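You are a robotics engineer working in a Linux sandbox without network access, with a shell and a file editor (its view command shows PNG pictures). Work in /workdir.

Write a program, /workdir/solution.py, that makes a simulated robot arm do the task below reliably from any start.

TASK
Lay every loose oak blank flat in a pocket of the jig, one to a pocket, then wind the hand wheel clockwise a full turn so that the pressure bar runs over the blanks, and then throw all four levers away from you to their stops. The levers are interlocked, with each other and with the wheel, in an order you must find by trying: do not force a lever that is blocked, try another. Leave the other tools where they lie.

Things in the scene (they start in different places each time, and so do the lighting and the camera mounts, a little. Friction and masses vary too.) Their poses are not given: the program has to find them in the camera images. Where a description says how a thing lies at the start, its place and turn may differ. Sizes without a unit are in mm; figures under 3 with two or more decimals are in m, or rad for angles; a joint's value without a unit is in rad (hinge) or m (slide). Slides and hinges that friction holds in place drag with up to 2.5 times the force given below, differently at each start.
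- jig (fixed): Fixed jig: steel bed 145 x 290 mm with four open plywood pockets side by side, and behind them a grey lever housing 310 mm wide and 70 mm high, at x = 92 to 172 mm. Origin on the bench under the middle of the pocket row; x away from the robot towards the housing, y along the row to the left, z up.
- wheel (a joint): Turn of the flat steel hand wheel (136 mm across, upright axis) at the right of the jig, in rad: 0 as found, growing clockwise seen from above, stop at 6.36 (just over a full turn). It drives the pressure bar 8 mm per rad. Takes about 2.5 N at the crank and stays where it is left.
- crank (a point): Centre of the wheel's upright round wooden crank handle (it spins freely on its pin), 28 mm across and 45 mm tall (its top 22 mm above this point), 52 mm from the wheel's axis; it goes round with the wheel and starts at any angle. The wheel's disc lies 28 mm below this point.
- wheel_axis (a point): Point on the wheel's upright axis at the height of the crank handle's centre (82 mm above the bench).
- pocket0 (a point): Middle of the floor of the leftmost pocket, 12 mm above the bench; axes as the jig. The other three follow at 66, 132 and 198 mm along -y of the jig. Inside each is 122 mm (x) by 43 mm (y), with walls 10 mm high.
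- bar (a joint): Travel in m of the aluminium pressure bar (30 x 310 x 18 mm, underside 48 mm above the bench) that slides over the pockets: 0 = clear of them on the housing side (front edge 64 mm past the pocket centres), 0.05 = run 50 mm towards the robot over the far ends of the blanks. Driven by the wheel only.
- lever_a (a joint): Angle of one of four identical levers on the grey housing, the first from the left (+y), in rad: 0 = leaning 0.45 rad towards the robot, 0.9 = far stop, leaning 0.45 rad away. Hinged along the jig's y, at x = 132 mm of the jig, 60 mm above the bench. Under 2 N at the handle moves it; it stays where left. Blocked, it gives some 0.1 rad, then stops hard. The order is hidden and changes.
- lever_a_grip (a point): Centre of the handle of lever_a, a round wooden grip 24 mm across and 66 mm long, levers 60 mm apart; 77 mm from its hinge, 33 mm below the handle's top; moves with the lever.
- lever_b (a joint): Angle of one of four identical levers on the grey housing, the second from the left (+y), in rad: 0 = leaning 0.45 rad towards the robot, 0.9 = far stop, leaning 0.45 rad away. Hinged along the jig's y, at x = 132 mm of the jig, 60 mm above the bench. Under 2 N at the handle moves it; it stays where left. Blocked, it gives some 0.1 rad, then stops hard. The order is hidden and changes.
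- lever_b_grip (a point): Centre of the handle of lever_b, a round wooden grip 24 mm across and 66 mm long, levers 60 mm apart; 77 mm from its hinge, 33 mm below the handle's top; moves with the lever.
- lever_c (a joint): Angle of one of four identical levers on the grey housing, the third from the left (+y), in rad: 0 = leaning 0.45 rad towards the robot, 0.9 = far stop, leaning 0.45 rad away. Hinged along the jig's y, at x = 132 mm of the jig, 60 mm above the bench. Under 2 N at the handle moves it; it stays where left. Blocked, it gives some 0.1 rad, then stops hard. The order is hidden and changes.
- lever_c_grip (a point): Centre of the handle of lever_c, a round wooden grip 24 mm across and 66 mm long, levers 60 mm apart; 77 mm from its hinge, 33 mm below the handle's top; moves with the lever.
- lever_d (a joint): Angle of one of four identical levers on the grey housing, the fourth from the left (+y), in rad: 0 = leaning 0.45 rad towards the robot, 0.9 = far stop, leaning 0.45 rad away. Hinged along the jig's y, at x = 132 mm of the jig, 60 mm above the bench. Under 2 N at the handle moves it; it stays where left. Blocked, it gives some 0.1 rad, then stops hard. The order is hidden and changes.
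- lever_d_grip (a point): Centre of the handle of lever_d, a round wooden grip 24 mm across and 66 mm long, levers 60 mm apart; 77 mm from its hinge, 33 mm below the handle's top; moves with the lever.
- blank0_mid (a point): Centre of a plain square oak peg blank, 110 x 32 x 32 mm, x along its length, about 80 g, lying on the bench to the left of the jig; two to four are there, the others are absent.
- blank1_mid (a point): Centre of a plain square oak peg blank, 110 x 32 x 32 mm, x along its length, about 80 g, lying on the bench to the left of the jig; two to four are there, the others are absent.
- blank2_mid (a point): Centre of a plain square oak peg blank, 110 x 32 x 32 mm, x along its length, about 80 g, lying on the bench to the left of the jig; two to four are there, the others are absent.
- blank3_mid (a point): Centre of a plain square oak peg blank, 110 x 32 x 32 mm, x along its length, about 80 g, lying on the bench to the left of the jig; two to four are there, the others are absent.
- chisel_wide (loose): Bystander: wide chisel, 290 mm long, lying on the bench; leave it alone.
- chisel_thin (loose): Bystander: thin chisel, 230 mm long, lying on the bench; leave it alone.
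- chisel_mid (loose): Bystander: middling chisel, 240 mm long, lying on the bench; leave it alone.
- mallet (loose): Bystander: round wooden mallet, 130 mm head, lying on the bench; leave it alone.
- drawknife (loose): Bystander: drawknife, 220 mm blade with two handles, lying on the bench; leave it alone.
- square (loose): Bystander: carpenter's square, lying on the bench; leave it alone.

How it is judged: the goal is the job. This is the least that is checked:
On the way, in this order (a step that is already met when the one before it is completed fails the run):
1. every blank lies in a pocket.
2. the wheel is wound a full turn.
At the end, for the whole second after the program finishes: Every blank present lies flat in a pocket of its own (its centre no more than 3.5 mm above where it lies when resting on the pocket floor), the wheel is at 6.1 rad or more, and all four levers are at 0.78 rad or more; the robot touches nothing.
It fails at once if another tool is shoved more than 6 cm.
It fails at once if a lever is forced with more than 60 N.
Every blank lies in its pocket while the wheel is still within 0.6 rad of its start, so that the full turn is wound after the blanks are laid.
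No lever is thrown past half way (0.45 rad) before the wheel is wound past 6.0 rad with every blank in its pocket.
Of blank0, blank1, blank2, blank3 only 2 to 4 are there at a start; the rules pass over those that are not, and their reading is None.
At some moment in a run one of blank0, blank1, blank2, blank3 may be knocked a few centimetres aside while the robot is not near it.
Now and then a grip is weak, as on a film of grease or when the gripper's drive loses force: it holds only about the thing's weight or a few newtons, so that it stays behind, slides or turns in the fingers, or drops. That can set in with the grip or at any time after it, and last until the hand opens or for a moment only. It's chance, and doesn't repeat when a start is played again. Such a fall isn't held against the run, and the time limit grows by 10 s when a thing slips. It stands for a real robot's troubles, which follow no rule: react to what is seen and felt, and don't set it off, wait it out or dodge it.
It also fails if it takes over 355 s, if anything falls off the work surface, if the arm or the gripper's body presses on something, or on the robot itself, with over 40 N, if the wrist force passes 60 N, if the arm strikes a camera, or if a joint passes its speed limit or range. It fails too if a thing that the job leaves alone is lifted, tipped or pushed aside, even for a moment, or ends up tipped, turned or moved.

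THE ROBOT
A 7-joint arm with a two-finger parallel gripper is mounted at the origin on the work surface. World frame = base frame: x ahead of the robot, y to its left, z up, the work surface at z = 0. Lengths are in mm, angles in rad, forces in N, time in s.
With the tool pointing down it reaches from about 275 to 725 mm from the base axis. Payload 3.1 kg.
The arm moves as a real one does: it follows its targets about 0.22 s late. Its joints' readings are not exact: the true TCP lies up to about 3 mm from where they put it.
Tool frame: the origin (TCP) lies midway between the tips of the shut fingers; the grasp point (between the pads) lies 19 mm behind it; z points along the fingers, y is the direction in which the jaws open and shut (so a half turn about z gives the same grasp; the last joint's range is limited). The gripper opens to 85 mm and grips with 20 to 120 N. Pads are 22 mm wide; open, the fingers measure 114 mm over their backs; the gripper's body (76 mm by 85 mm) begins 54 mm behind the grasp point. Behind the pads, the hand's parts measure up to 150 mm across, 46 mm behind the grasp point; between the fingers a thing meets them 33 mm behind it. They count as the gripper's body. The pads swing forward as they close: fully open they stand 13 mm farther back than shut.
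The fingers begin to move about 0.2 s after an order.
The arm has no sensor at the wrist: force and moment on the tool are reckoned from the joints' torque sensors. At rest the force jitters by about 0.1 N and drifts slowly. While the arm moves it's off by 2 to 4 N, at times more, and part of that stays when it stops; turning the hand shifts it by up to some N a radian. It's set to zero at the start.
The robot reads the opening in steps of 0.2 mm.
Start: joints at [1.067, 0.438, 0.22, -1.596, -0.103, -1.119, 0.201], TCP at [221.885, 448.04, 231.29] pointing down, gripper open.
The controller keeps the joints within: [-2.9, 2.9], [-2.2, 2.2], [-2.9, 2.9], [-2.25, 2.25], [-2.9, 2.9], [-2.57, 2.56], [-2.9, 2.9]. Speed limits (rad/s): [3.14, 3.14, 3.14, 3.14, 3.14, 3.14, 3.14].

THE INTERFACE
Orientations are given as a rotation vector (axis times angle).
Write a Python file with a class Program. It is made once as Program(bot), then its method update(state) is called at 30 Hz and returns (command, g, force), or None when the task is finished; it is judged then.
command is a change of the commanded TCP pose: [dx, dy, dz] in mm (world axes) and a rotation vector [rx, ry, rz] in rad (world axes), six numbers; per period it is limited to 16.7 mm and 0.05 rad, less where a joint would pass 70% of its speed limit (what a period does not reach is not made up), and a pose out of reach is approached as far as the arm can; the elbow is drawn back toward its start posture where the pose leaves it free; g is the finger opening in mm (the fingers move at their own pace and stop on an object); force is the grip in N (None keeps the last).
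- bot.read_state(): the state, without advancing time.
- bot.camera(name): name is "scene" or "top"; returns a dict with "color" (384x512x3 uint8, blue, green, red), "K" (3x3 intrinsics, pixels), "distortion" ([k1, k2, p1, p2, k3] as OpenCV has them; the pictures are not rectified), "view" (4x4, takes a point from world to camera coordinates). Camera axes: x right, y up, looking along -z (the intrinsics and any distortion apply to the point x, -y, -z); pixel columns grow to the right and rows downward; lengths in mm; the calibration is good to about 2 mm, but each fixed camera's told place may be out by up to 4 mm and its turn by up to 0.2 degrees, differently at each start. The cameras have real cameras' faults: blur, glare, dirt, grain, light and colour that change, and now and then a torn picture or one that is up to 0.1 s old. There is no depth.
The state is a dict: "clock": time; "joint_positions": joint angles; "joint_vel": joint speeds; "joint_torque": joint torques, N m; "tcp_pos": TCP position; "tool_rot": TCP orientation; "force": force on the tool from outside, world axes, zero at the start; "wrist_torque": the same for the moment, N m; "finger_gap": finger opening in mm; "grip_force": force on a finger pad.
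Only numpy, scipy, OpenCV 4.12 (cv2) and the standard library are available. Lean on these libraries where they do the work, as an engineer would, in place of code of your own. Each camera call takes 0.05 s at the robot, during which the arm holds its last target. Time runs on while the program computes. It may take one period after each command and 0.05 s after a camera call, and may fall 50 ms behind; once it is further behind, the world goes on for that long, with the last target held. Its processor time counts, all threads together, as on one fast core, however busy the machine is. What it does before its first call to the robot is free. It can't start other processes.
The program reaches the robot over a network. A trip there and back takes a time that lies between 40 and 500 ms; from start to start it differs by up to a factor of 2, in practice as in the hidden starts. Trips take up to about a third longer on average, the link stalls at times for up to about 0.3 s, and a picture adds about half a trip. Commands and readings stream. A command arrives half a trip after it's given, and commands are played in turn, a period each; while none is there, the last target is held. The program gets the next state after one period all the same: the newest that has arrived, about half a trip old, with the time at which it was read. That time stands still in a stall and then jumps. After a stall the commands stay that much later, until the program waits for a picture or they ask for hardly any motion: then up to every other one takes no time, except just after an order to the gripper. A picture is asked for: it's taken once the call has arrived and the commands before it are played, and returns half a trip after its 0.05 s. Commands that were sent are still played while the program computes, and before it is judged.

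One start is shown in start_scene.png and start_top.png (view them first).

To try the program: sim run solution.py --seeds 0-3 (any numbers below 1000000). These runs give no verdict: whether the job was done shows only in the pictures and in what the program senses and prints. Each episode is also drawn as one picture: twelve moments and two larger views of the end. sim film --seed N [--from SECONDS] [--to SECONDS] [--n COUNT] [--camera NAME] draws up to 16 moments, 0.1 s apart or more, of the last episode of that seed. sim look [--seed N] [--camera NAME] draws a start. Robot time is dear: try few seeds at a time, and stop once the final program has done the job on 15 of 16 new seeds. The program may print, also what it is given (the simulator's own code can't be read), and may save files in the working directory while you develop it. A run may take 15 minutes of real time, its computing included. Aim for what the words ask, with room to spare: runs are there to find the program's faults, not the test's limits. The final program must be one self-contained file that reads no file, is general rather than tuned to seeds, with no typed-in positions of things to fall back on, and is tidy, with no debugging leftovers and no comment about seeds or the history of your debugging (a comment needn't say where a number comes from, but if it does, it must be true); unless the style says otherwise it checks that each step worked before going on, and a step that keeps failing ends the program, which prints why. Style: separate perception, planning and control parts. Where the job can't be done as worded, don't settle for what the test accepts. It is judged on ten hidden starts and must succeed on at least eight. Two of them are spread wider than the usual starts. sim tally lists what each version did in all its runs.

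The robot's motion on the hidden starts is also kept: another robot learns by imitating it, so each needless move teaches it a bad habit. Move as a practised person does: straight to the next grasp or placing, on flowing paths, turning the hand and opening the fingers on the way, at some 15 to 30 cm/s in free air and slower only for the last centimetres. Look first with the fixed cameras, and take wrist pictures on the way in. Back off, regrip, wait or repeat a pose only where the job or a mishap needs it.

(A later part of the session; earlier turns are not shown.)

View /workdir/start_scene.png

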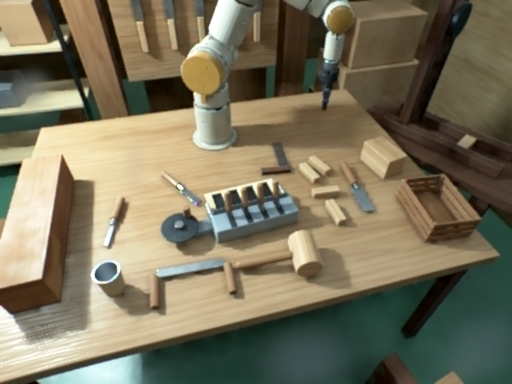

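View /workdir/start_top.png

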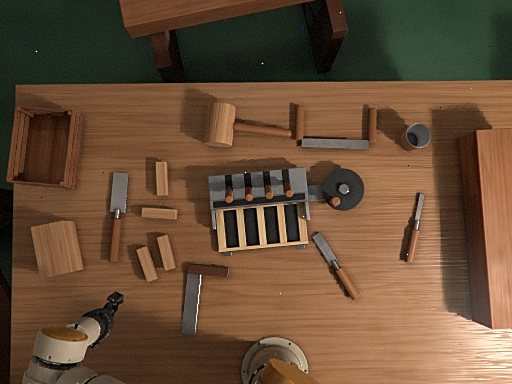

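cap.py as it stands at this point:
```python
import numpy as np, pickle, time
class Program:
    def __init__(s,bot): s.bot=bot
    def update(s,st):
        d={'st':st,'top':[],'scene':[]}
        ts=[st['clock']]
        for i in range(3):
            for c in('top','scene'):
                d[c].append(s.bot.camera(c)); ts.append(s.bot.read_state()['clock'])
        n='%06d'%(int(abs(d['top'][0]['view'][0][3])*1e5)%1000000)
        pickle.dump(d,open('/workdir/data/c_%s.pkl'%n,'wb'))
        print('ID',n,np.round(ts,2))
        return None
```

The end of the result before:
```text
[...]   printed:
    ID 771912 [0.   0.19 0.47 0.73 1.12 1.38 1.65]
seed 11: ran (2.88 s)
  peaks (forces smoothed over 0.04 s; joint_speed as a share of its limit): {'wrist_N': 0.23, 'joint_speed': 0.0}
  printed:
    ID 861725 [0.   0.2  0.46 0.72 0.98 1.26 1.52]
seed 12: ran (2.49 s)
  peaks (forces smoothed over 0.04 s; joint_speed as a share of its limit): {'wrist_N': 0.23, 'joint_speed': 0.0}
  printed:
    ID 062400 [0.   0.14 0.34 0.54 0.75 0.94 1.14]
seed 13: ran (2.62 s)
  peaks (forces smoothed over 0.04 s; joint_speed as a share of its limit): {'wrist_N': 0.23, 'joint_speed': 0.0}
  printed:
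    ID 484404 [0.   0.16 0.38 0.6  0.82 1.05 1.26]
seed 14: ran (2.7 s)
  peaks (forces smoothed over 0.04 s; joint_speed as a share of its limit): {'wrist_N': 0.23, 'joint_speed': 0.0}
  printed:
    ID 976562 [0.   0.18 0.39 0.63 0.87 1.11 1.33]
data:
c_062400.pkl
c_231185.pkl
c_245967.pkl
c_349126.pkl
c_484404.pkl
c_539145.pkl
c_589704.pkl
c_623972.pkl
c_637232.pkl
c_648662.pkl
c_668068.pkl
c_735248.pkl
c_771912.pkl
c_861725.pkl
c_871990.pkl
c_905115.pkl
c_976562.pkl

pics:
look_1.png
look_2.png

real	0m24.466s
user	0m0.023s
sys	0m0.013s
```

```bash
cd /workdir; sleep 10; rm data/c_637232.pkl data/c_905115.pkl; head -60 cap.log > cap0.log; sim run cap.py --seeds 15-29 > cap1.log; cat > ren.py <<'E'
import re,os,sys
for f in sys.argv[1:]:
    for s,i in re.findall(r'seed (\d+):.*?ID (\d+)',open(f).read(),re.S):
        os.rename(f'data/c_{i}.pkl',f'data/s{s}.pkl')
E
python3 ren.py cap0.log cap1.log; rm -f data/c_*; tail -3 cap1.log; ls pics; python3 -c "
import pickle,numpy as np,cv2
np.set_printoptions(suppress=True,precision=3)
for s in (0,1):
  d=pickle.load(open(f'data/s{s}.pkl','rb'));print(d['st'])
  for c in('top','scene'):
    x=d[c][0];print(x.keys(),x['K'],x['distortion'],np.linalg.inv(x['view']))
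for k in range(2):
  ims=[pickle.load(open(f'data/s{s}.pkl','rb'))['top'][0]['color'][60:360] for s in range(15*k,15*k+15)]
  cv2.imwrite(f'm{k}.png',np.vstack([np.hstack(ims[i:i+3]) for i in range(0,15,3)]))
"
```

View /workdir/m0.png

View /workdir/m1.png

```text
  printed:
    ID 017212 [0.   0.21 0.48 0.77 1.04 1.33 1.6 ]
15 run
look_1.png
look_2.png
{'clock': 0.0, 'joint_positions': array([ 1.067,  0.438,  0.221, -1.602, -0.102, -1.119,  0.201]), 'joint_vel': array([-0.005, -0.001, -0.004,  0.   , -0.   ,  0.002,  0.   ]), 'joint_torque': array([ -0.005, -87.948,  -3.362,  20.98 ,  -1.86 ,  -0.101,   0.006]), 'tcp_pos': array([220.044, 445.622, 229.388]), 'tool_rot': array([ 2.666,  1.656, -0.009]), 'force': array([0., 0., 0.]), 'wrist_torque': array([-0.001, -0.001, -0.002]), 'grip_force': 0.0, 'finger_gap': 85.355}
dict_keys(['color', 'K', 'distortion', 'view']) [[487.467   0.    261.687]
 [  0.    487.467 202.38 ]
 [  0.      0.      1.   ]] [-0.004  0.     0.     0.     0.   ] [[   0.013    0.998   -0.065  437.948]
 [  -1.       0.012   -0.001   40.89 ]
 [  -0.       0.065    0.998 1585.092]
 [   0.       0.       0.       1.   ]]
dict_keys(['color', 'K', 'distortion', 'view']) [[342.165   0.    255.5  ]
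 [  0.    342.165 191.5  ]
 [  0.      0.      1.   ]] [-0.05  0.06  0.    0.    0.  ] [[   0.258   -0.668    0.698 1421.449]
 [   0.966    0.174   -0.191 -205.324]
 [   0.005    0.724    0.69   976.626]
 [   0.       0.       0.       1.   ]]
{'clock': 0.0, 'joint_positions': array([ 1.067,  0.438,  0.221, -1.602, -0.102, -1.119,  0.201]), 'joint_vel': array([-0.005, -0.001, -0.001,  0.001, -0.   ,  0.001,  0.001]), 'joint_torque': array([ -0.004, -87.942,  -3.359,  20.988,  -1.854,  -0.098,   0.006]), 'tcp_pos': array([220.045, 445.625, 229.368]), 'tool_rot': array([ 2.666,  1.656, -0.009]), 'force': array([0., 0., 0.]), 'wrist_torque': array([ 0.002, -0.005,  0.001]), 'grip_force': 0.0, 'finger_gap': 85.355}
dict_keys(['color', 'K', 'distortion', 'view']) [[487.467   0.    261.687]
 [  0.    487.467 202.38 ]
 [  0.      0.      1.   ]] [-0.004  0.     0.     0.     0.   ] [[   0.014    0.998   -0.067  439.781]
 [  -1.       0.016    0.019   60.811]
 [   0.02     0.067    0.998 1568.568]
 [   0.       0.       0.       1.   ]]
dict_keys(['color', 'K', 'distortion', 'view']) [[342.165   0.    255.5  ]
 [  0.    342.165 191.5  ]
 [  0.      0.      1.   ]] [-0.05  0.06  0.    0.    0.  ] [[   0.265   -0.684    0.68  1404.734]
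 [   0.964    0.198   -0.176 -185.16 ]
 [  -0.014    0.702    0.712  978.979]
 [   0.       0.       0.       1.   ]]
```

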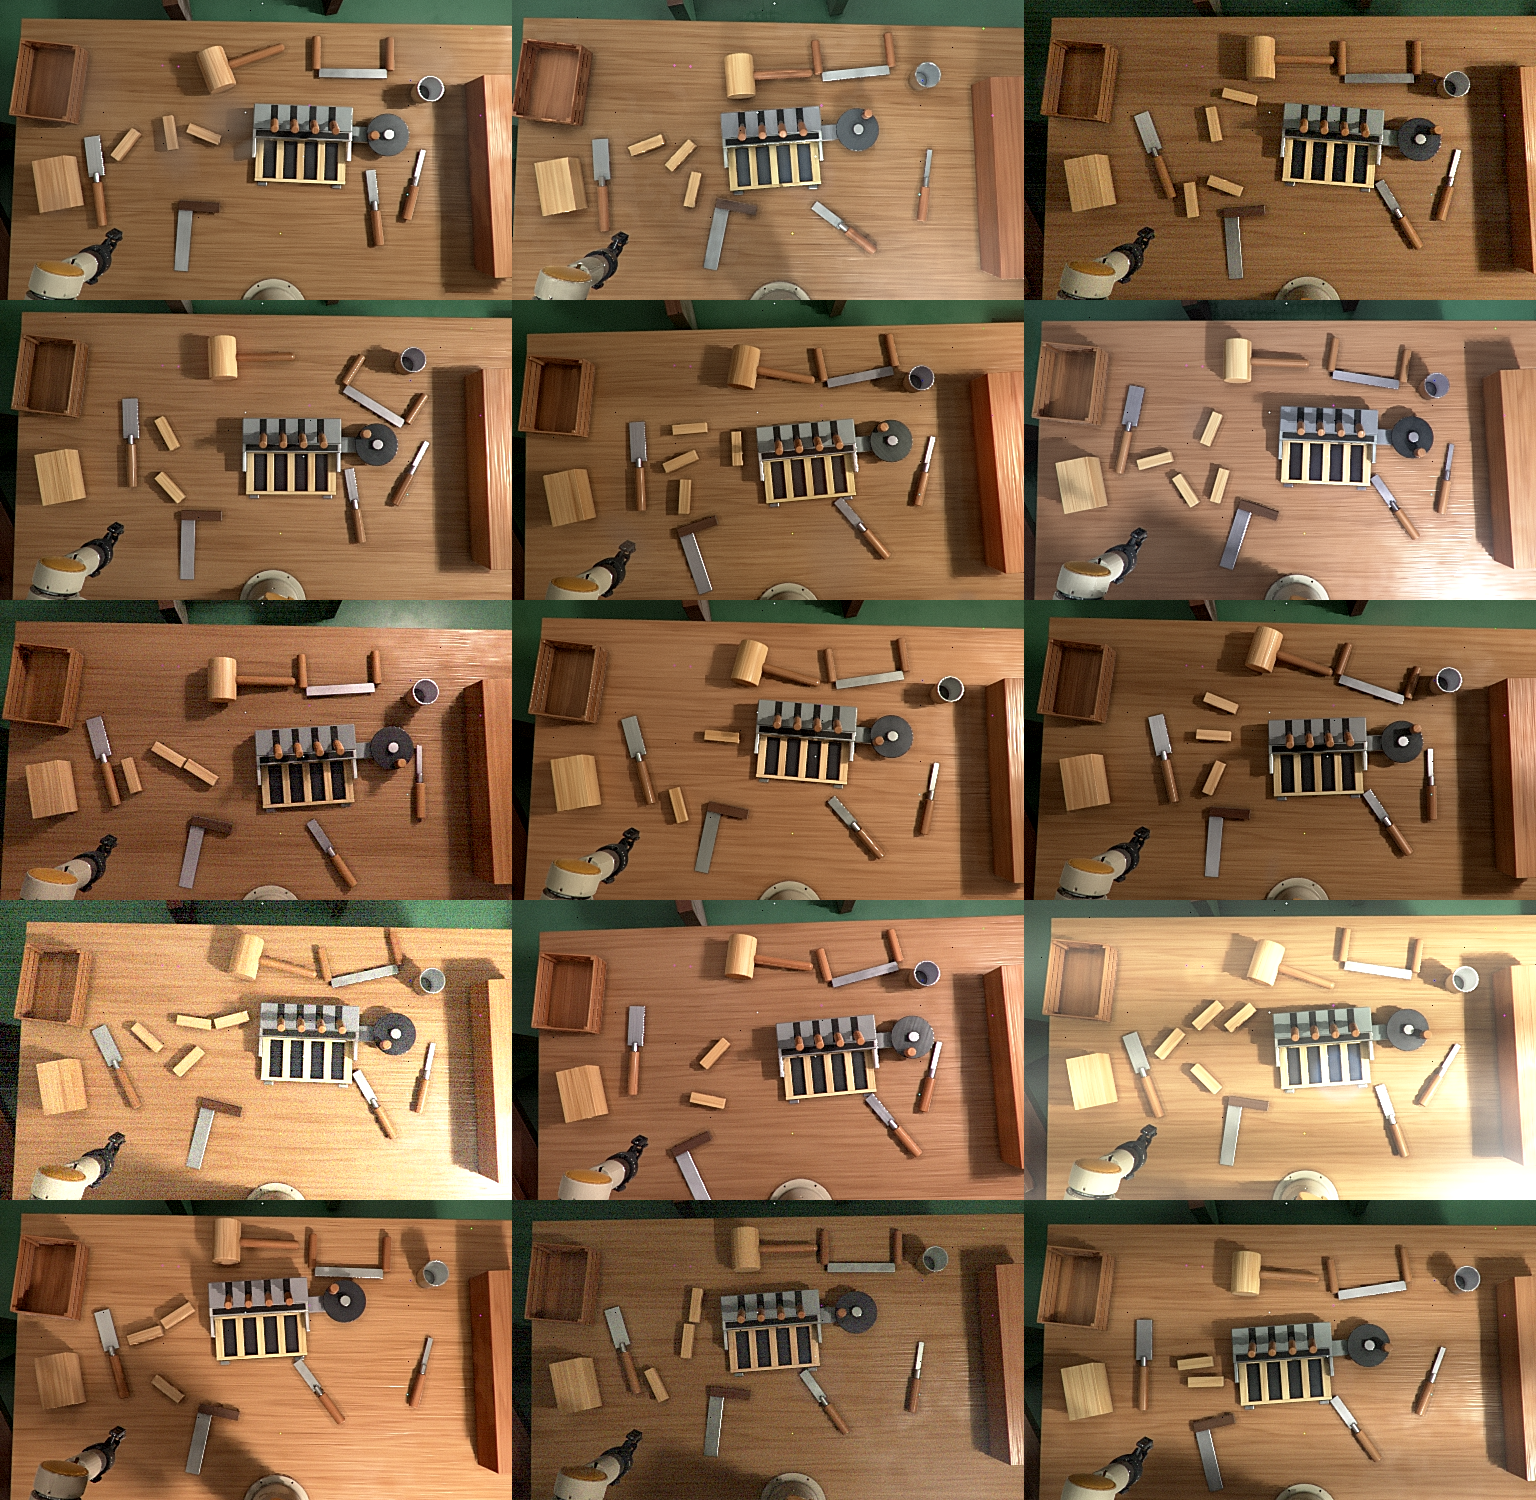

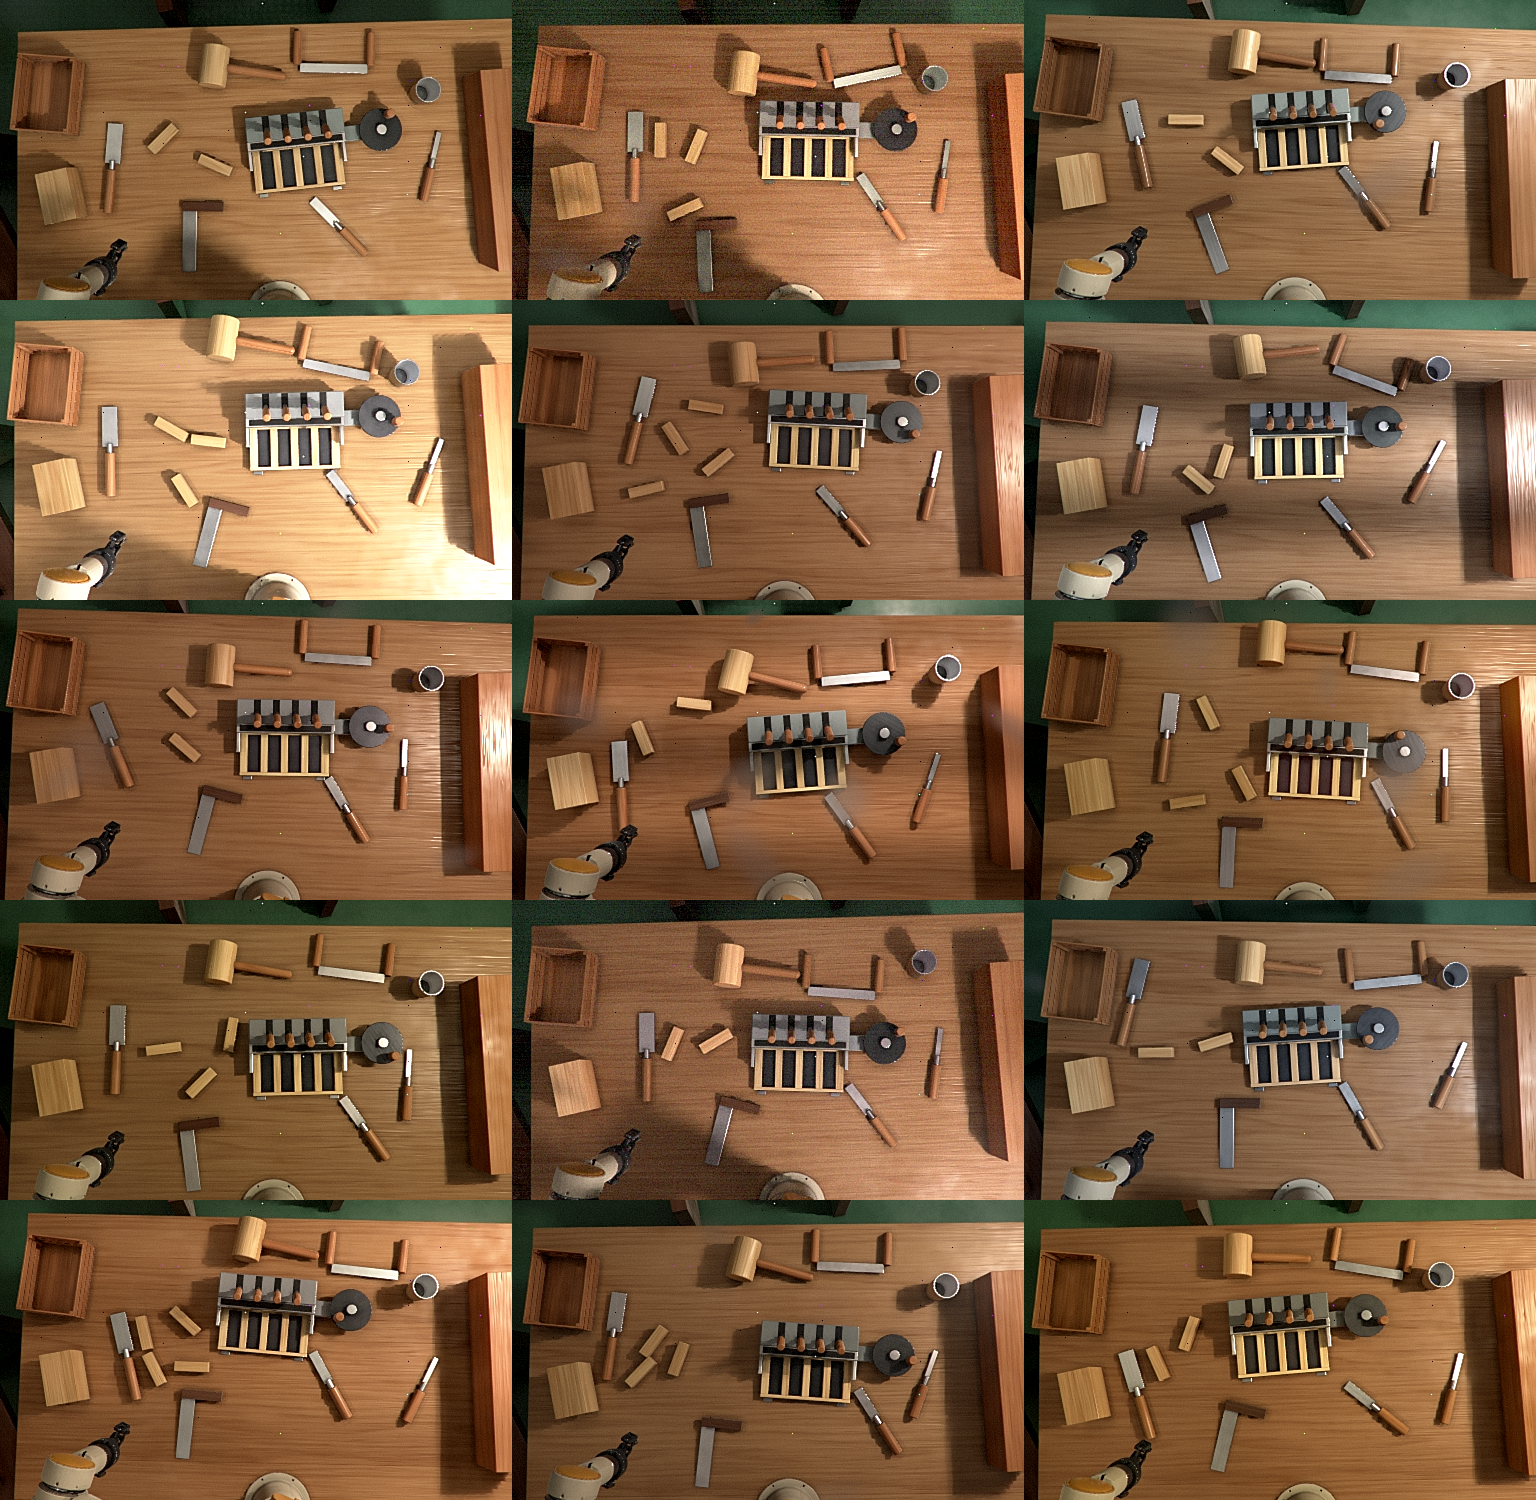

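```bash
cd /workdir; cat > p0.py <<'E'
import numpy as np, cv2, pickle
from scipy.optimize import minimize
from scipy.ndimage import map_coordinates
np.set_printoptions(suppress=True,precision=2,linewidth=160)
class View:
    def __init__(s,shots):
        s.img=np.median([x['color'] for x in shots],0).astype(np.float32)
        s.K=shots[0]['K'];s.d=shots[0]['distortion'];s.V=shots[0]['view']
    def project(s,P):
        c=P@s.V[:3,:3].T+s.V[:3,3];x=c[...,0]/-c[...,2];y=c[...,1]/c[...,2];r=x*x+y*y
        f=1+s.d[0]*r+s.d[1]*r*r
        return np.stack([s.K[0,0]*x*f+s.K[0,2],s.K[1,1]*y*f+s.K[1,2]],-1)
    def sample(s,P):
        u=s.project(P).astype(np.float32);return cv2.remap(s.img,u,None,cv2.INTER_CUBIC)
def grid(pose,x0,x1,y0,y1,z,r):
    X,Y=np.meshgrid(np.arange(x1,x0-.01,-r),np.arange(y1,y0-.01,-r),indexing='ij')
    c,s=np.cos(pose[2]),np.sin(pose[2])
    return np.stack([pose[0]+c*X-s*Y,pose[1]+s*X+c*Y,X*0+z],-1)
def load(s):
    d=pickle.load(open(f'data/s{s}.pkl','rb'));return View(d['top']),View(d['scene'])
def tmpl(X,Y):
    d=np.min([np.maximum(abs(X)-61,abs(Y-y)-21.5) for y in(99,33,-33,-99)],0)
    return np.tanh(d/2).astype(np.float32)
def jig(v):
    G=grid((0,0,0),250,800,-400,350,22,3.);I=v.sample(G)[...,2];best=(-1,)
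    for a in np.arange(-.5,.5,.04):
        g=grid((0,0,-a),-66,66,-135,135,0,3.);T=tmpl(g[...,0],g[...,1])
        _,m,_,l=cv2.minMaxLoc(cv2.matchTemplate(I,T,cv2.TM_CCOEFF_NORMED))
        if m>best[0]:best=(m,*G[l[1]+22,l[0]+45,:2],a)
    g=grid((0,0,0),-67,50,-135,135,0,1.5);T=tmpl(g[...,0],g[...,1]).ravel()
    f=lambda p:-np.corrcoef(T,v.sample(grid((p[0],p[1],p[2]/100),-67,50,-135,135,22,1.5))[...,2].ravel())[0,1]
    p=np.array(best[1:])*[1,1,100]
    r=minimize(f,p,method='Nelder-Mead',options=dict(initial_simplex=np.vstack([p,p+2*np.eye(3)]),xatol=.05))
    return r.x/[1,1,100],-r.fun
if __name__=='__main__':
    A=[];B=[];C=[];D=[];J={}
    for s in range(30):
        t,sc=load(s);p,m=jig(t);print(s,p,round(m,2));J[s]=p
        A.append(t.sample(grid(p,-100,200,-350,200,22,.5)));B.append(t.sample(grid(p,-100,200,-350,200,54,.5)))
        C.append(t.sample(grid((0,0,0),-137,137,-137.5,137,10,.5)));D.append(sc.sample(grid((0,0,0),-137,137,-137.5,137.5,10,.5)))
    pickle.dump(J,open('J.pkl','wb'))
    cv2.imwrite('z.png',np.vstack([np.mean(A,0),np.mean(B,0),np.hstack([np.mean(C,0),np.mean(D,0)])]))
E
python3 p0.py
```

View /workdir/z.png

```text
0 [484.81 -81.27  -0.03] 0.95
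1 [473.74  31.47   0.09] 0.96
2 [470.06 -67.51  -0.08] 0.97
3 [423.43 -55.23   0.01] 0.95
4 [440.96 -76.66   0.07] 0.95
5 [468.98 -95.65  -0.04] 0.97
6 [ 433.58 -111.74    0.09] 0.92
7 [499.08 -31.89  -0.06] 0.96
8 [446.25 -57.94   0.06] 0.96
9 [504.71 -88.76  -0.02] 0.95
10 [ 436.96 -101.08    0.06] 0.96
11 [447.3  -67.07   0.07] 0.94
12 [551.15  61.68   0.07] 0.97
13 [516.65  58.14   0.06] 0.96
14 [435.21  66.35   0.08] 0.96
15 [469.41 -72.03   0.08] 0.97
16 [503.77 -47.97  -0.02] 0.97
17 [525.11 -10.28   0.1 ] 0.95
18 [512.77 -63.91   0.01] 0.94
19 [544.63 -95.92  -0.05] 0.95
20 [504.83  -6.9    0.04] 0.96
21 [493.66 -38.4    0.01] 0.96
22 [437.67 -32.2    0.08] 0.88
23 [442.82 -30.37  -0.05] 0.96
24 [447.05 -73.09   0.03] 0.96
25 [436.02 -35.64  -0.05] 0.96
26 [475.48  38.43   0.07] 0.95
27 [562.78  48.49  -0.07] 0.93
28 [430.53 -59.96  -0.07] 0.93
29 [524.77  62.94   0.06] 0.95
[ WARN:0@4.732] global loadsave.cpp:1063 imwrite_ Unsupported depth image for selected encoder is fallbacked to CV_8U.
```

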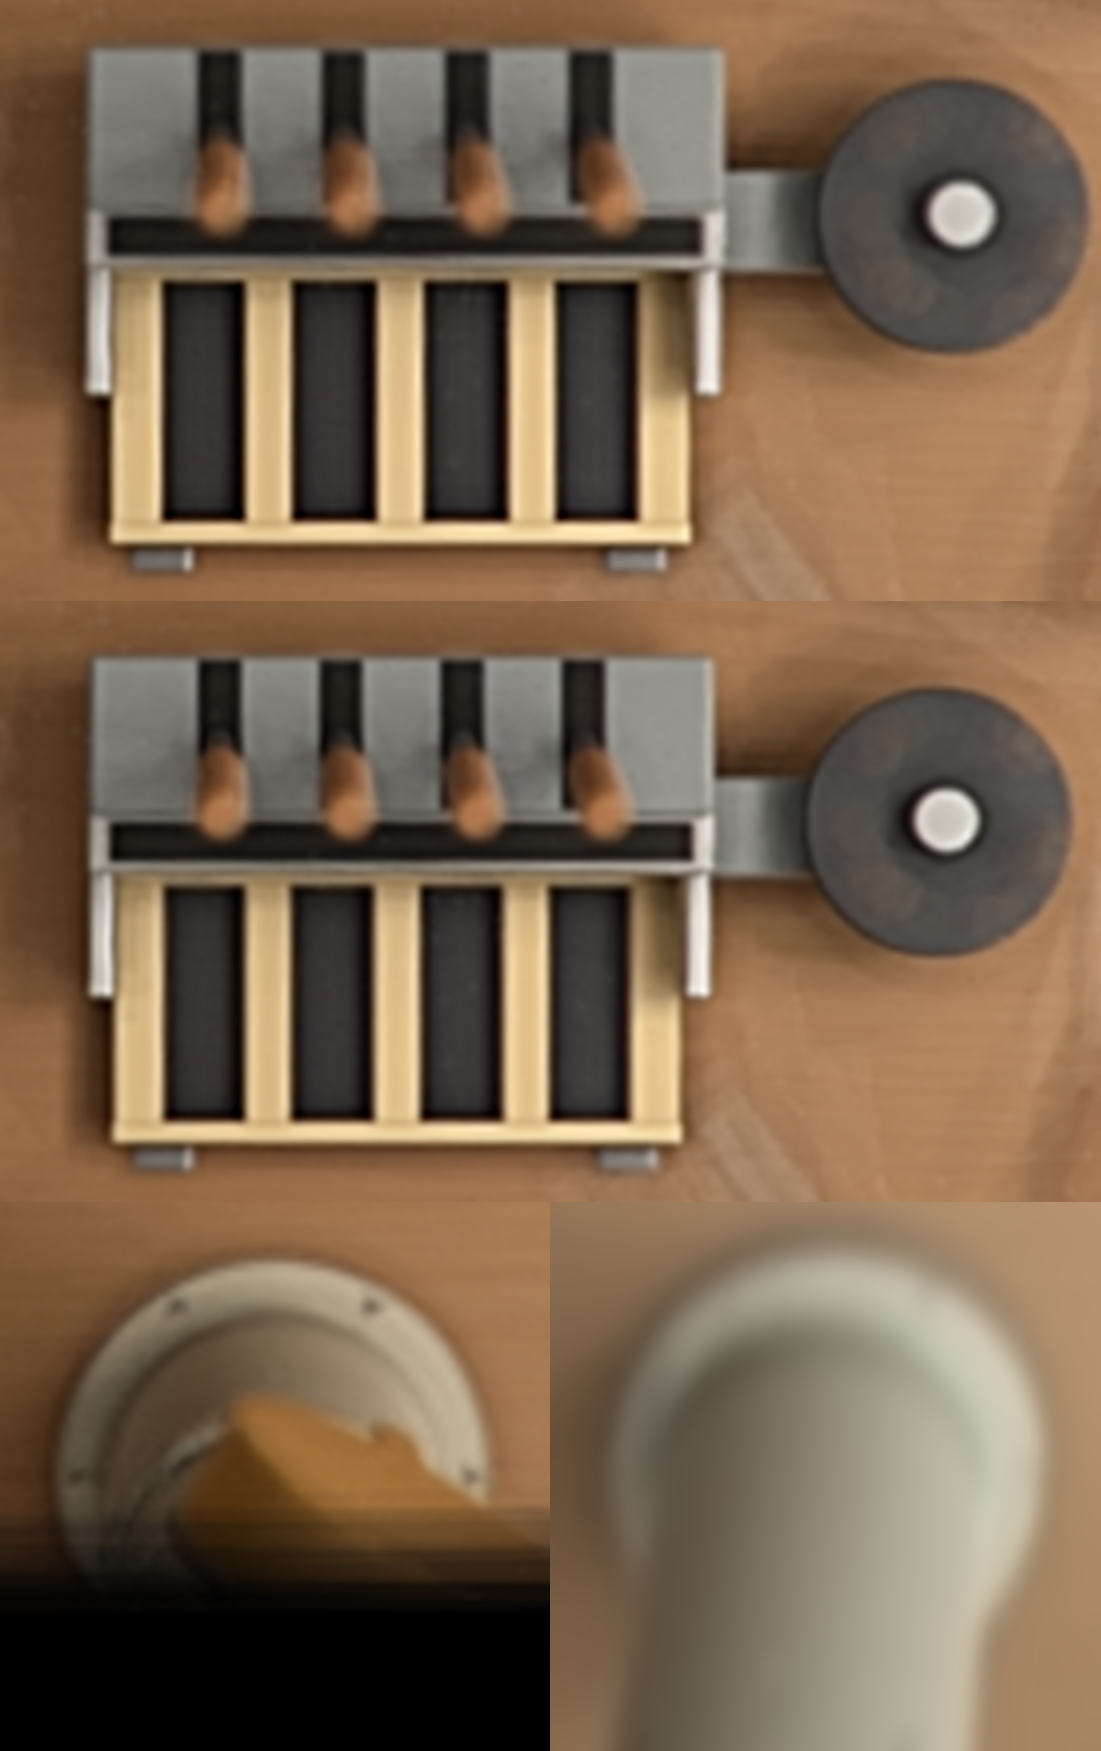

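```bash
cd /workdir; cat > p1.py <<'E'
from p0 import *
from scipy.optimize import least_squares
from scipy.ndimage import gaussian_filter
R=[]
for s in range(30):
    t,sc=load(s)
    a=np.radians(np.arange(-85,96,3.));r=np.arange(92,126,.5)
    P=np.stack([np.outer(np.cos(a),r),np.outer(np.sin(a),r),np.full((len(a),len(r)),10.)],-1)
    I=t.sample(P); tb=np.median(I[:,-10:].reshape(-1,3),0); f=I[...,0]-I[...,2]*tb[0]/tb[2]
    g=-gaussian_filter(f,(.7,3),order=(0,1));e=r[g.argmax(1)]
    q=least_squares(lambda p:p[2]+p[0]*np.cos(a)+p[1]*np.sin(a)-e,[0,0,108],loss='soft_l1',f_scale=.7)
    q2=least_squares(lambda p:108+p[0]*np.cos(a)+p[1]*np.sin(a)-e,[0,0],loss='soft_l1',f_scale=.7)
    print(s,q.x,q2.x,np.median(abs(q.fun)).round(2));R.append([*q.x,*q2.x])
print(np.mean(R,0),np.std(R,0))
rows=[]
for s in (0,6,9,11,12,27):
    t,sc=load(s);G=grid((0,0,0),250,760,50,660,32,2.);I=t.sample(G);L=np.log(np.maximum(cv2.GaussianBlur(I,None,1),0)+10)
    n=lambda x,k:np.dstack([128+k*(x-np.median(x))]*3)
    rows.append(np.hstack([I,n(L[...,1],200),n(L[...,1]-L[...,2],800),n(2*L[...,1]-L[...,2]-L[...,0],800),sc.sample(G)]))
cv2.imwrite('z.png',np.clip(np.vstack(rows),0,255).astype('u1'))
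E
python3 p1.py
```

View /workdir/z.png

```text
0 [ -0.74   0.21 107.38] [-1.53  0.08] 0.31
1 [  0.09   5.13 106.67] [-1.58  5.  ] 0.21
2 [  1.49   0.64 107.36] [0.68 0.54] 0.3
3 [ -0.81  -2.13 107.34] [-1.64 -2.24] 0.28
4 [ -2.24   2.04 106.81] [-3.74  1.82] 0.18
5 [  1.     2.01 106.94] [-0.35  2.05] 0.32
6 [  2.86  -3.01 106.95] [ 1.54 -3.19] 0.27
7 [  4.49  -2.21 106.8 ] [ 3.   -2.43] 0.24
8 [  0.87  -0.95 107.2 ] [-0.12 -1.09] 0.19
9 [  3.43   3.12 107.51] [2.82 3.1 ] 0.36
10 [ -3.11   2.38 107.28] [-4.02  2.21] 0.28
11 [ -3.89  -4.85 107.35] [-4.71 -4.91] 0.31
12 [  1.8    5.81 106.44] [-0.21  5.88] 0.37
13 [  4.8    4.44 107.2 ] [3.8  4.46] 0.38
14 [  0.69   1.44 107.27] [-0.23  1.36] 0.2
15 [ -1.18  -0.7  107.04] [-2.42 -0.73] 0.22
16 [ -1.02  -6.02 107.02] [-2.29 -5.96] 0.37
17 [ -4.33   2.73 106.89] [-5.7   2.45] 0.23
18 [  2.13   1.39 107.1 ] [1.   1.37] 0.29
19 [  7.24   1.08 106.82] [5.76 0.87] 0.19
20 [  0.03  -4.45 107.54] [-0.55 -4.53] 0.19
21 [  6.68   4.62 107.05] [5.51 4.4 ] 0.22
22 [ -0.91   0.28 106.91] [-2.27  0.04] 0.23
23 [ -0.38  -1.64 106.91] [-1.75 -1.87] 0.23
24 [ -1.38   3.06 107.07] [-2.51  2.86] 0.21
25 [ -2.85  -1.11 107.14] [-3.92 -1.04] 0.31
26 [ -4.53   5.06 107.26] [-5.43  4.88] 0.33
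27 [  1.51  -4.99 106.99] [ 0.24 -5.18] 0.19
28 [  0.62   0.03 106.78] [-0.87 -0.23] 0.18
29 [  2.6   -2.92 106.9 ] [ 1.23 -3.16] 0.25
[  0.5    0.35 107.06  -0.68   0.23] [2.93 3.19 0.25 2.89 3.2 ]
```

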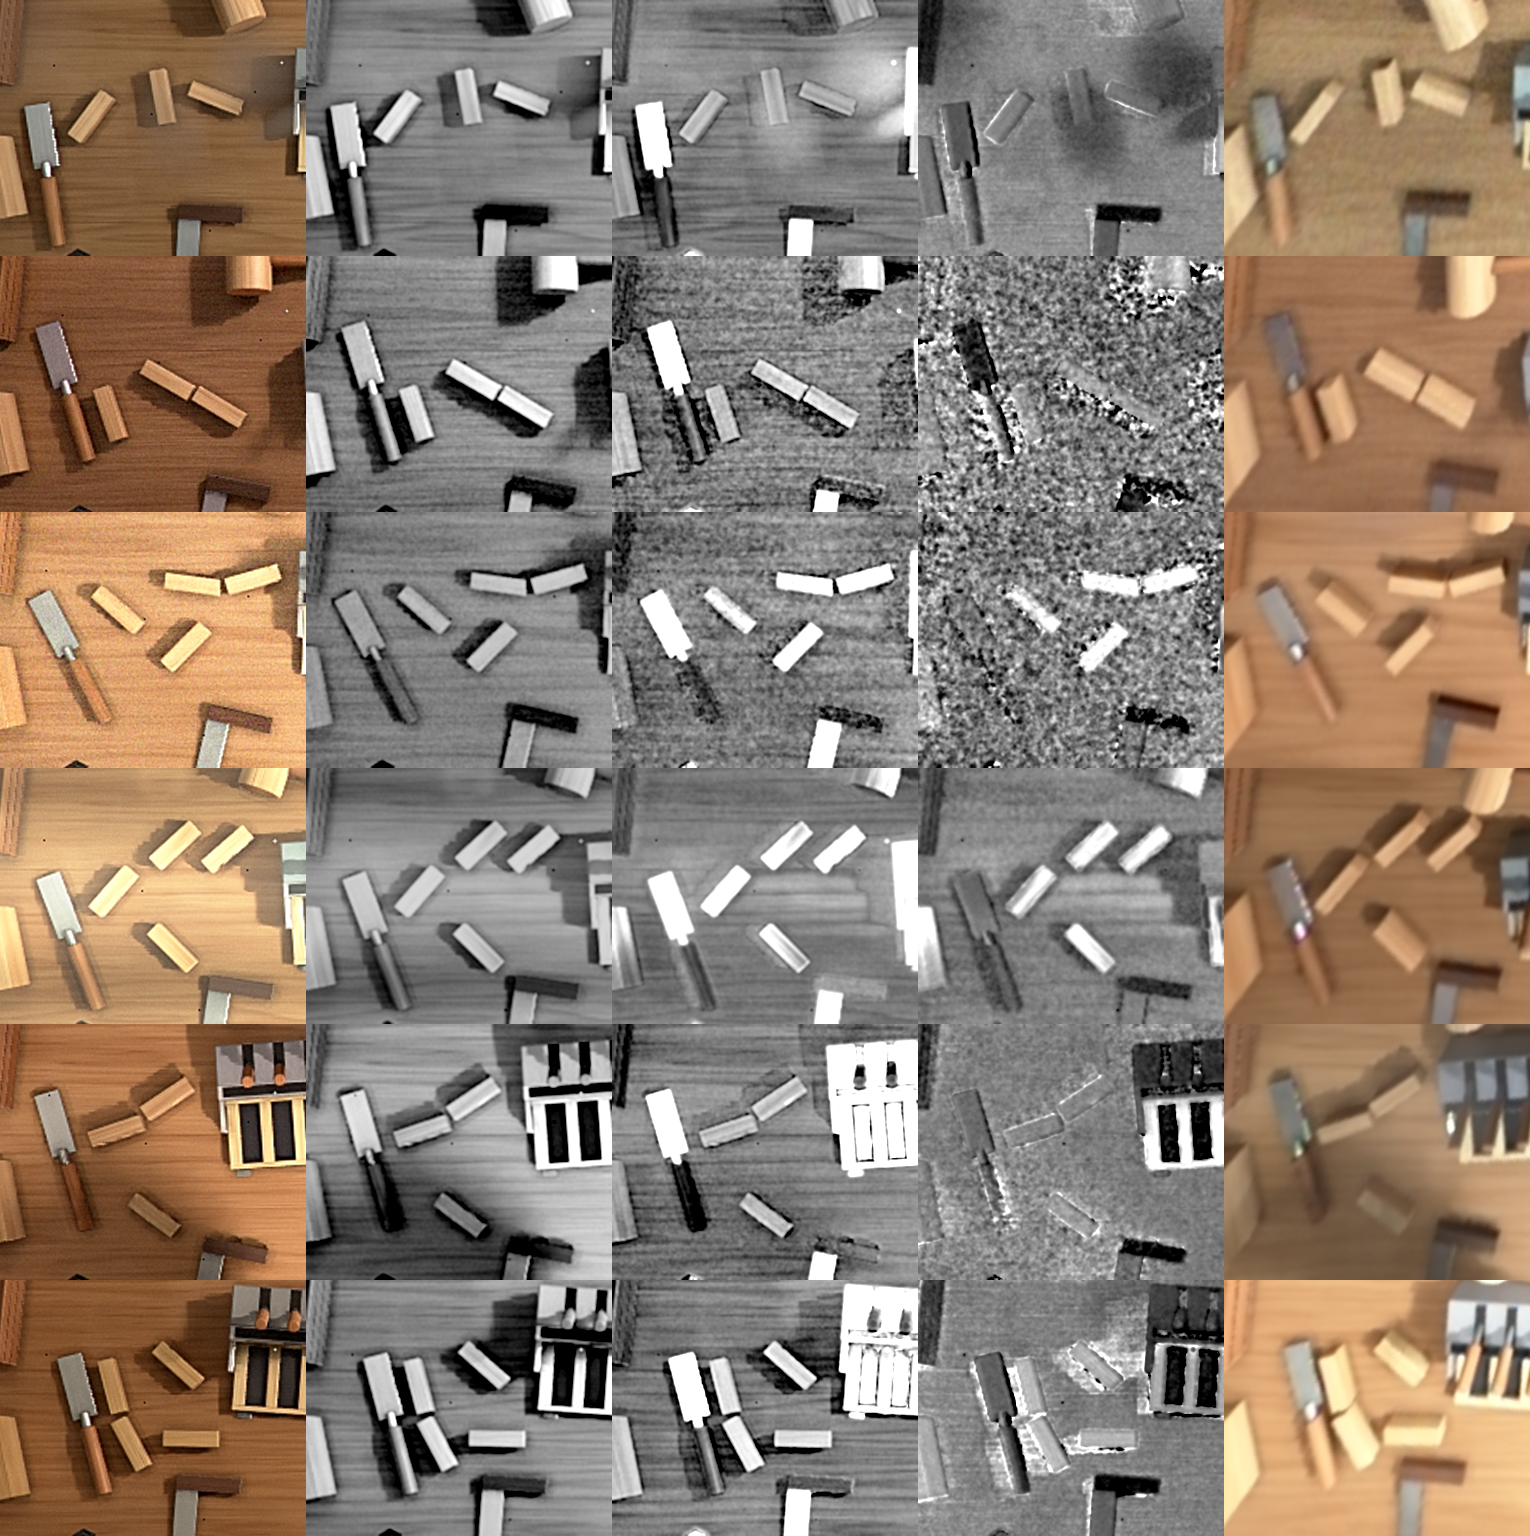

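```bash
cd /workdir; cat > e1.py <<'E'
import numpy as np, pickle
from scipy.spatial.transform import Rotation as R
def down(y): return R.from_euler('z',y)*R.from_euler('x',np.pi)
class Program:
    def __init__(s,bot): s.bot=bot;s.g=None;s.log=[];s.gap=85;s.tag=''
    def update(s,st):
        s.st=st
        if s.g is None: s.p=st['tcp_pos'].copy();s.r=R.from_rotvec(st['tool_rot']);s.g=s.run()
        c=next(s.g,None)
        s.log.append((s.tag,s.p.copy(),s.r.as_rotvec(),st))
        if c is None or len(s.log)%60==0: pickle.dump(s.log,open('/workdir/e1.pkl','wb'))
        return c
    def to(s,p,r=None):
        r=s.r if r is None else r
        c=np.r_[p-s.p,(r*s.r.inv()).as_rotvec()];s.p=np.array(p,float);s.r=r;return c,s.gap,40
    def mv(s,p,y,T,w=30):
        p0=s.p;r0=s.r;v=(down(y)*r0.inv()).as_rotvec()
        for u in np.linspace(0,1,int(T*30)):
            u=u*u*(3-2*u);yield s.to(p0+u*(np.array(p)-p0),R.from_rotvec(u*v)*r0)
        for i in range(w): yield s.to(s.p)
        print(s.tag,s.p.round(1),(s.st['tcp_pos']-s.p).round(2),(R.from_rotvec(s.st['tool_rot'])*s.r.inv()).as_rotvec().round(4),s.st['joint_positions'].round(2),s.st['force'].round(1))
    def push(s,d,n):
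        f0=s.st['force']
        for i in range(n):
            if np.linalg.norm(s.st['force']-f0)>12:break
            yield s.to(s.p+np.array(d))
        for i in range(20): yield s.to(s.p)
    def run(s):
        s.tag='rest'
        for i in range(20): yield s.to(s.p)
        s.tag='m1';s.gap=0
        yield from s.mv([400,250,100],0,1.6)
        s.tag='m2';yield from s.mv([400,250,10],0,1)
        s.tag='press';yield from s.push([0,0,-.2],100)
        s.tag='m3';yield from s.mv([400,250,135],0,1)
        c,n=np.cos(-.03),np.sin(-.03)
        J=lambda x,y,z:[485.3+c*x-n*y,-81.4+n*x+c*y,z]
        s.tag='m4';yield from s.mv(J(50,90,135),-.03,1.5)
        s.tag='lever';yield from s.push([.25*c,.25*n,0],180)
        s.tag='m5';yield from s.mv(J(40,90,135),-.03,.7)
        s.tag='m6';yield from s.mv(J(20,-270,200),-.03,2)
        s.tag='m7';yield from s.mv([700,-400,150],-.03,2)
        s.tag='m8';yield from s.mv([500,-300,200],-1.5,2)
E
sim run e1.py --seeds 0; cat > pl.py <<'E'
import pickle,numpy as np
np.set_printoptions(suppress=True,precision=2,linewidth=160)
L=pickle.load(open('e1.pkl','rb'))
for i,(t,p,r,s) in enumerate(L):
    if t in('rest','m1','press','lever') and i%4==0: print(t,i,round(s['clock'],2),p,s['tcp_pos'],s['force'],s['finger_gap'])
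E
python3 pl.py; python3 -c "import matplotlib"
```

```text
seed 0: ran (28.27 s)
  peaks (forces smoothed over 0.04 s; joint_speed as a share of its limit): {'wrist_N': 50.85, 'joint_speed': 0.68}
  printed:
    m1 [400. 250. 100.] [1.81 2.44 1.48] [-0.0009 -0.0056 -0.0011] [ 0.69  0.64 -0.01 -1.75  0.01 -0.75  0.67] [ 6.8 -5.1 -1.2]
    m2 [400. 250.  10.] [1.68 2.25 1.58] [-0.001  -0.0057 -0.0009] [ 0.65  0.8   0.03 -1.82 -0.06 -0.52  0.73] [ 4.7 -5.4  0.1]
    m3 [400. 250. 135.] [1.81 3.18 1.96] [ 0.0014 -0.0057 -0.0021] [ 0.61  0.54  0.1  -1.77 -0.08 -0.82  0.75] [ 5.  -7.5 -1. ]
    m4 [538.    7.1 135. ] [2.45 2.61 1.93] [-0.0005 -0.0068  0.0001] [ 0.01  0.64  0.18 -1.57 -0.13 -0.94  0.26] [ 4.5 -3.5 -0.4]
    m5 [528.    7.4 135. ] [1.84 2.34 1.9 ] [-0.0008 -0.0061 -0.001 ] [-0.01  0.61  0.21 -1.62 -0.15 -0.92  0.28] [ 6.5 -6.4 -1.1]
    m6 [ 497.2 -351.9  200. ] [2.38 2.18 1.98] [-0.0009 -0.007  -0.0001] [-0.7   0.69  0.32 -1.25 -0.21 -1.23 -0.35] [ 5.6 -3.3 -0.1]
    m7 [ 700. -400.  150.] [-37.39  18.88  -3.05] [-0.0001  0.0001  0.012 ] [-0.83  1.27  1.76 -0.52 -1.58 -1.92 -0.27] [ 4.  -5.5 -0.9]
    m8 [ 500. -300.  200.] [-37.    18.92  -1.69] [-0.0019  0.0007  0.0128] [-0.89  0.48  0.65 -1.68 -0.32 -1.1   1.35] [ -0.8 -15.8  -0.6]
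seed 0 drawn, picture: /workdir/pics/film_36_0.png
1 run
rest 0 0.0 [220.04 445.62 229.39] [220.04 445.62 229.39] [0. 0. 0.] 85.355
rest 4 0.08 [220.04 445.62 229.39] [220.18 445.53 229.38] [ 0.13 -0.44  0.16] 85.355
rest 8 0.22 [220.04 445.62 229.39] [220.2  445.54 229.42] [ 0.1  -0.25 -0.02] 85.355
rest 12 0.34 [220.04 445.62 229.39] [220.1 445.6 229.4] [-0.04 -0.53  0.1 ] 84.925
rest 16 0.48 [220.04 445.62 229.39] [220.11 445.61 229.43] [ 0.13 -0.78 -0.37] 84.925
m1 20 0.62 [220.04 445.62 229.39] [220.11 445.57 229.42] [ 0.21 -0.72  0.02] 84.925
m1 24 0.75 [223.73 441.61 226.74] [220.13 445.56 229.4 ] [ 0.33 -0.47  0.14] 84.925
m1 28 0.88 [233.91 430.55 219.42] [220.12 445.59 229.4 ] [ 0.12 -0.52 -0.04] 84.925
m1 32 1.02 [249.25 413.88 208.39] [221.13 445.67 229.42] [-0.75 -0.45 -0.31] 73.96
m1 36 1.15 [268.41 393.05 194.61] [229.03 440.2  226.37] [-0.57  1.12 -0.38] 54.824999999999996
m1 40 1.28 [290.07 369.5  179.04] [242.51 426.83 219.36] [-0.44  0.8   2.2 ] 34.4
m1 44 1.42 [312.89 344.69 162.63] [259.43 408.46 206.36] [-0.05  2.4  -0.64] 13.115
m1 48 1.55 [335.55 320.06 146.34] [279.29 387.2  192.04] [0.66 0.46 0.05] 0.0
m1 52 1.68 [356.71 297.06 131.12] [301.14 363.74 176.43] [ 1.6   0.87 -0.27] 0.0
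m1 56 1.82 [375.04 277.13 117.94] [323.58 339.36 160.18] [ 3.86 -1.33 -0.34] 0.0
m1 60 1.95 [389.21 261.73 107.76] [345.43 315.54 144.43] [ 4.49 -0.42 -0.57] 0.0
m1 64 2.08 [397.89 252.29 101.51] [365.25 293.67 130.02] [ 3.56 -2.51 -0.87] 0.0
m1 68 2.22 [400. 250. 100.] [380.43 274.01 117.27] [ 3.11 -2.67 -1.04] 0.0
m1 72 2.35 [400. 250. 100.] [391.2  260.03 107.73] [ 4.46 -4.61 -1.46] 0.0
m1 76 2.48 [400. 250. 100.] [398.55 254.2  103.78] [ 4.22 -4.29 -1.45] 0.0
m1 80 2.62 [400. 250. 100.] [401.22 252.65 103.14] [ 4.87 -4.67 -0.77] 0.0
m1 84 2.75 [400. 250. 100.] [402.69 254.17 102.51] [ 4.37 -5.54 -0.86] 0.0
m1 88 2.88 [400. 250. 100.] [402.08 253.19 101.  ] [ 5.5  -5.25 -0.65] 0.0
m1 92 3.02 [400. 250. 100.] [401.12 252.14 100.  ] [ 6.12 -4.82 -0.52] 0.0
m1 96 3.15 [400. 250. 100.] [401.69 252.36 101.1 ] [ 6.76 -5.06 -1.69] 0.0
press 160 5.28 [400.  250.    9.4] [401.59 252.18  11.44] [ 4.9  -5.43  0.21] 0.0
press 164 5.41 [400.  250.    8.6] [401.45 252.08  11.18] [ 4.88 -5.16  0.29] 0.0
press 168 5.55 [400.  250.    7.8] [401.46 252.14  10.94] [ 4.97 -5.53  0.49] 0.0
press 172 5.67 [400. 250.   7.] [401.69 252.3   10.73] [ 4.98 -5.58  0.25] 0.0
press 176 5.82 [400.  250.    6.2] [402.03 252.55  10.52] [ 4.8  -5.36  0.02] 0.0
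press 180 5.95 [400.  250.    5.4] [402.4  252.84  10.32] [ 4.84 -5.88 -0.22] 0.0
press 184 6.08 [400.  250.    4.6] [402.33 252.78   9.4 ] [ 4.82 -5.1  -0.59] 0.0
press 188 6.22 [400.  250.    3.8] [401.98 252.54   8.07] [ 5.37 -5.33 -0.34] 0.0
press 192 6.35 [400. 250.   3.] [401.95 252.46   7.15] [ 5.6  -4.8  -0.17] 0.0
press 196 6.48 [400.  250.    2.2] [401.9  252.45   6.27] [ 5.49 -4.88  0.06] 0.0
press 200 6.62 [400.  250.    1.4] [401.85 252.43   5.42] [ 5.38 -4.66  0.11] 0.0
press 204 6.75 [400.  250.    0.6] [401.86 252.45   4.64] [ 5.53 -4.41  0.34] 0.0
press 208 6.88 [400.  250.   -0.2] [401.85 252.43   3.81] [ 5.04 -4.28 -0.16] 0.0
press 212 7.01 [400. 250.  -1.] [401.85 252.42   3.06] [ 4.93 -4.59  0.09] 0.0
press 216 7.15 [400.  250.   -1.8] [401.86 252.41   2.22] [ 4.58 -4.4   0.07] 0.0
press 220 7.28 [400.  250.   -2.6] [401.85 252.46   1.4 ] [ 5.33 -4.02  0.14] 0.0
press 224 7.42 [400.  250.   -3.4] [401.85 252.42   0.6 ] [ 4.96 -4.56 -0.25] 0.0
press 228 7.54 [400.  250.   -4.2] [401.83 252.41  -0.15] [ 5.7  -4.    0.06] 0.0
press 232 7.68 [400.  250.   -4.8] [401.84 252.42  -0.53] [ 2.27 -4.2  13.91] 0.0
press 236 7.82 [400.  250.   -4.8] [401.88 252.37  -0.58] [-1.31 -3.68 27.17] 0.0
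press 240 7.95 [400.  250.   -4.8] [401.88 252.43  -0.64] [-4.27 -3.74 38.55] 0.0
press 244 8.08 [400.  250.   -4.8] [401.91 252.39  -0.64] [-4.98 -4.09 41.77] 0.0
press 248 8.21 [400.  250.   -4.8] [401.94 252.45  -0.67] [-5.22 -4.35 43.28] 0.0
lever 388 12.88 [538.48   7.04 135.  ] [540.49   9.66 136.95] [ 4.46 -3.41 -0.38] 0.0
lever 392 13.02 [539.48   7.01 135.  ] [540.92   9.64 136.9 ] [ 4.89 -3.8  -0.36] 0.0
lever 396 13.15 [540.48   6.98 135.  ] [540.95   9.61 136.72] [ 5.17 -4.   -0.29] 0.0
lever 400 13.28 [541.48   6.95 135.  ] [540.9    9.56 136.38] [ 5.08 -4.7  -0.14] 0.0
lever 404 13.42 [542.48   6.92 135.  ] [540.57   9.36 136.28] [ 4.62 -4.33 -0.13] 0.0
lever 408 13.55 [543.47   6.89 135.  ] [540.45   9.25 136.22] [ 4.63 -4.16 -0.21] 0.0
lever 412 13.68 [544.47   6.86 135.  ] [542.11   9.22 137.11] [ 4.34 -4.87 -0.68] 0.0
lever 416 13.82 [545.47   6.83 135.  ] [544.34   9.28 138.05] [ 4.95 -5.13 -0.89] 0.0
lever 420 13.95 [546.47   6.8  135.  ] [545.09   9.29 137.29] [ 3.75 -4.61 -0.46] 0.0
lever 424 14.07 [547.47   6.77 135.  ] [546.06   9.23 137.01] [ 3.99 -4.54 -0.51] 0.0
lever 428 14.22 [548.47   6.74 135.  ] [547.2    9.24 136.96] [ 3.59 -4.66 -0.18] 0.0
lever 432 14.35 [549.47   6.71 135.  ] [548.21   9.22 136.91] [ 3.6  -4.69 -0.16] 0.0
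lever 436 14.48 [550.47   6.68 135.  ] [548.92   9.16 136.85] [ 2.35 -4.84  0.26] 0.0
lever 440 14.62 [551.47   6.65 135.  ] [549.22   9.18 136.73] [-0.65 -4.55  2.69] -0.0
lever 444 14.74 [552.47   6.62 135.  ] [550.26   9.04 137.01] [-2.83 -3.95  5.92] -0.0
lever 448 14.88 [553.47   6.59 135.  ] [551.53   8.98 137.01] [-1.51 -4.55  4.42] -0.0
lever 452 15.01 [554.47   6.56 135.  ] [552.47   8.91 136.97] [-1.61 -4.35  4.41] -0.0
lever 456 15.14 [555.47   6.53 135.  ] [553.74   8.88 136.95] [-1.81 -4.81  4.17] -0.0
lever 460 15.28 [556.47   6.5  135.  ] [554.87   8.83 136.91] [-2.15 -5.22  5.24] -0.0
lever 464 15.42 [557.47   6.47 135.  ] [555.41   8.77 136.9 ] [-4.54 -5.16  6.68] -0.0
lever 468 15.55 [557.72   6.47 135.  ] [555.97   8.74 136.91] [-6.1  -5.22  8.15] -0.0
lever 472 15.68 [557.72   6.47 135.  ] [556.46   8.71 136.88] [-6.98 -4.38 10.15] -0.0
lever 476 15.82 [557.72   6.47 135.  ] [556.91   8.67 136.88] [-8.95 -4.11 11.74] -0.0
lever 480 15.95 [557.72   6.47 135.  ] [557.07   8.66 136.88] [-9.61 -3.58 12.38] -0.0
lever 484 16.08 [557.72   6.47 135.  ] [557.13   8.63 136.91] [-10.03  -3.83  12.74] -0.0
Traceback (most recent call last):
  File "<string>", line 1, in <module>
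    import matplotlib
ModuleNotFoundError: No module named 'matplotlib'
```

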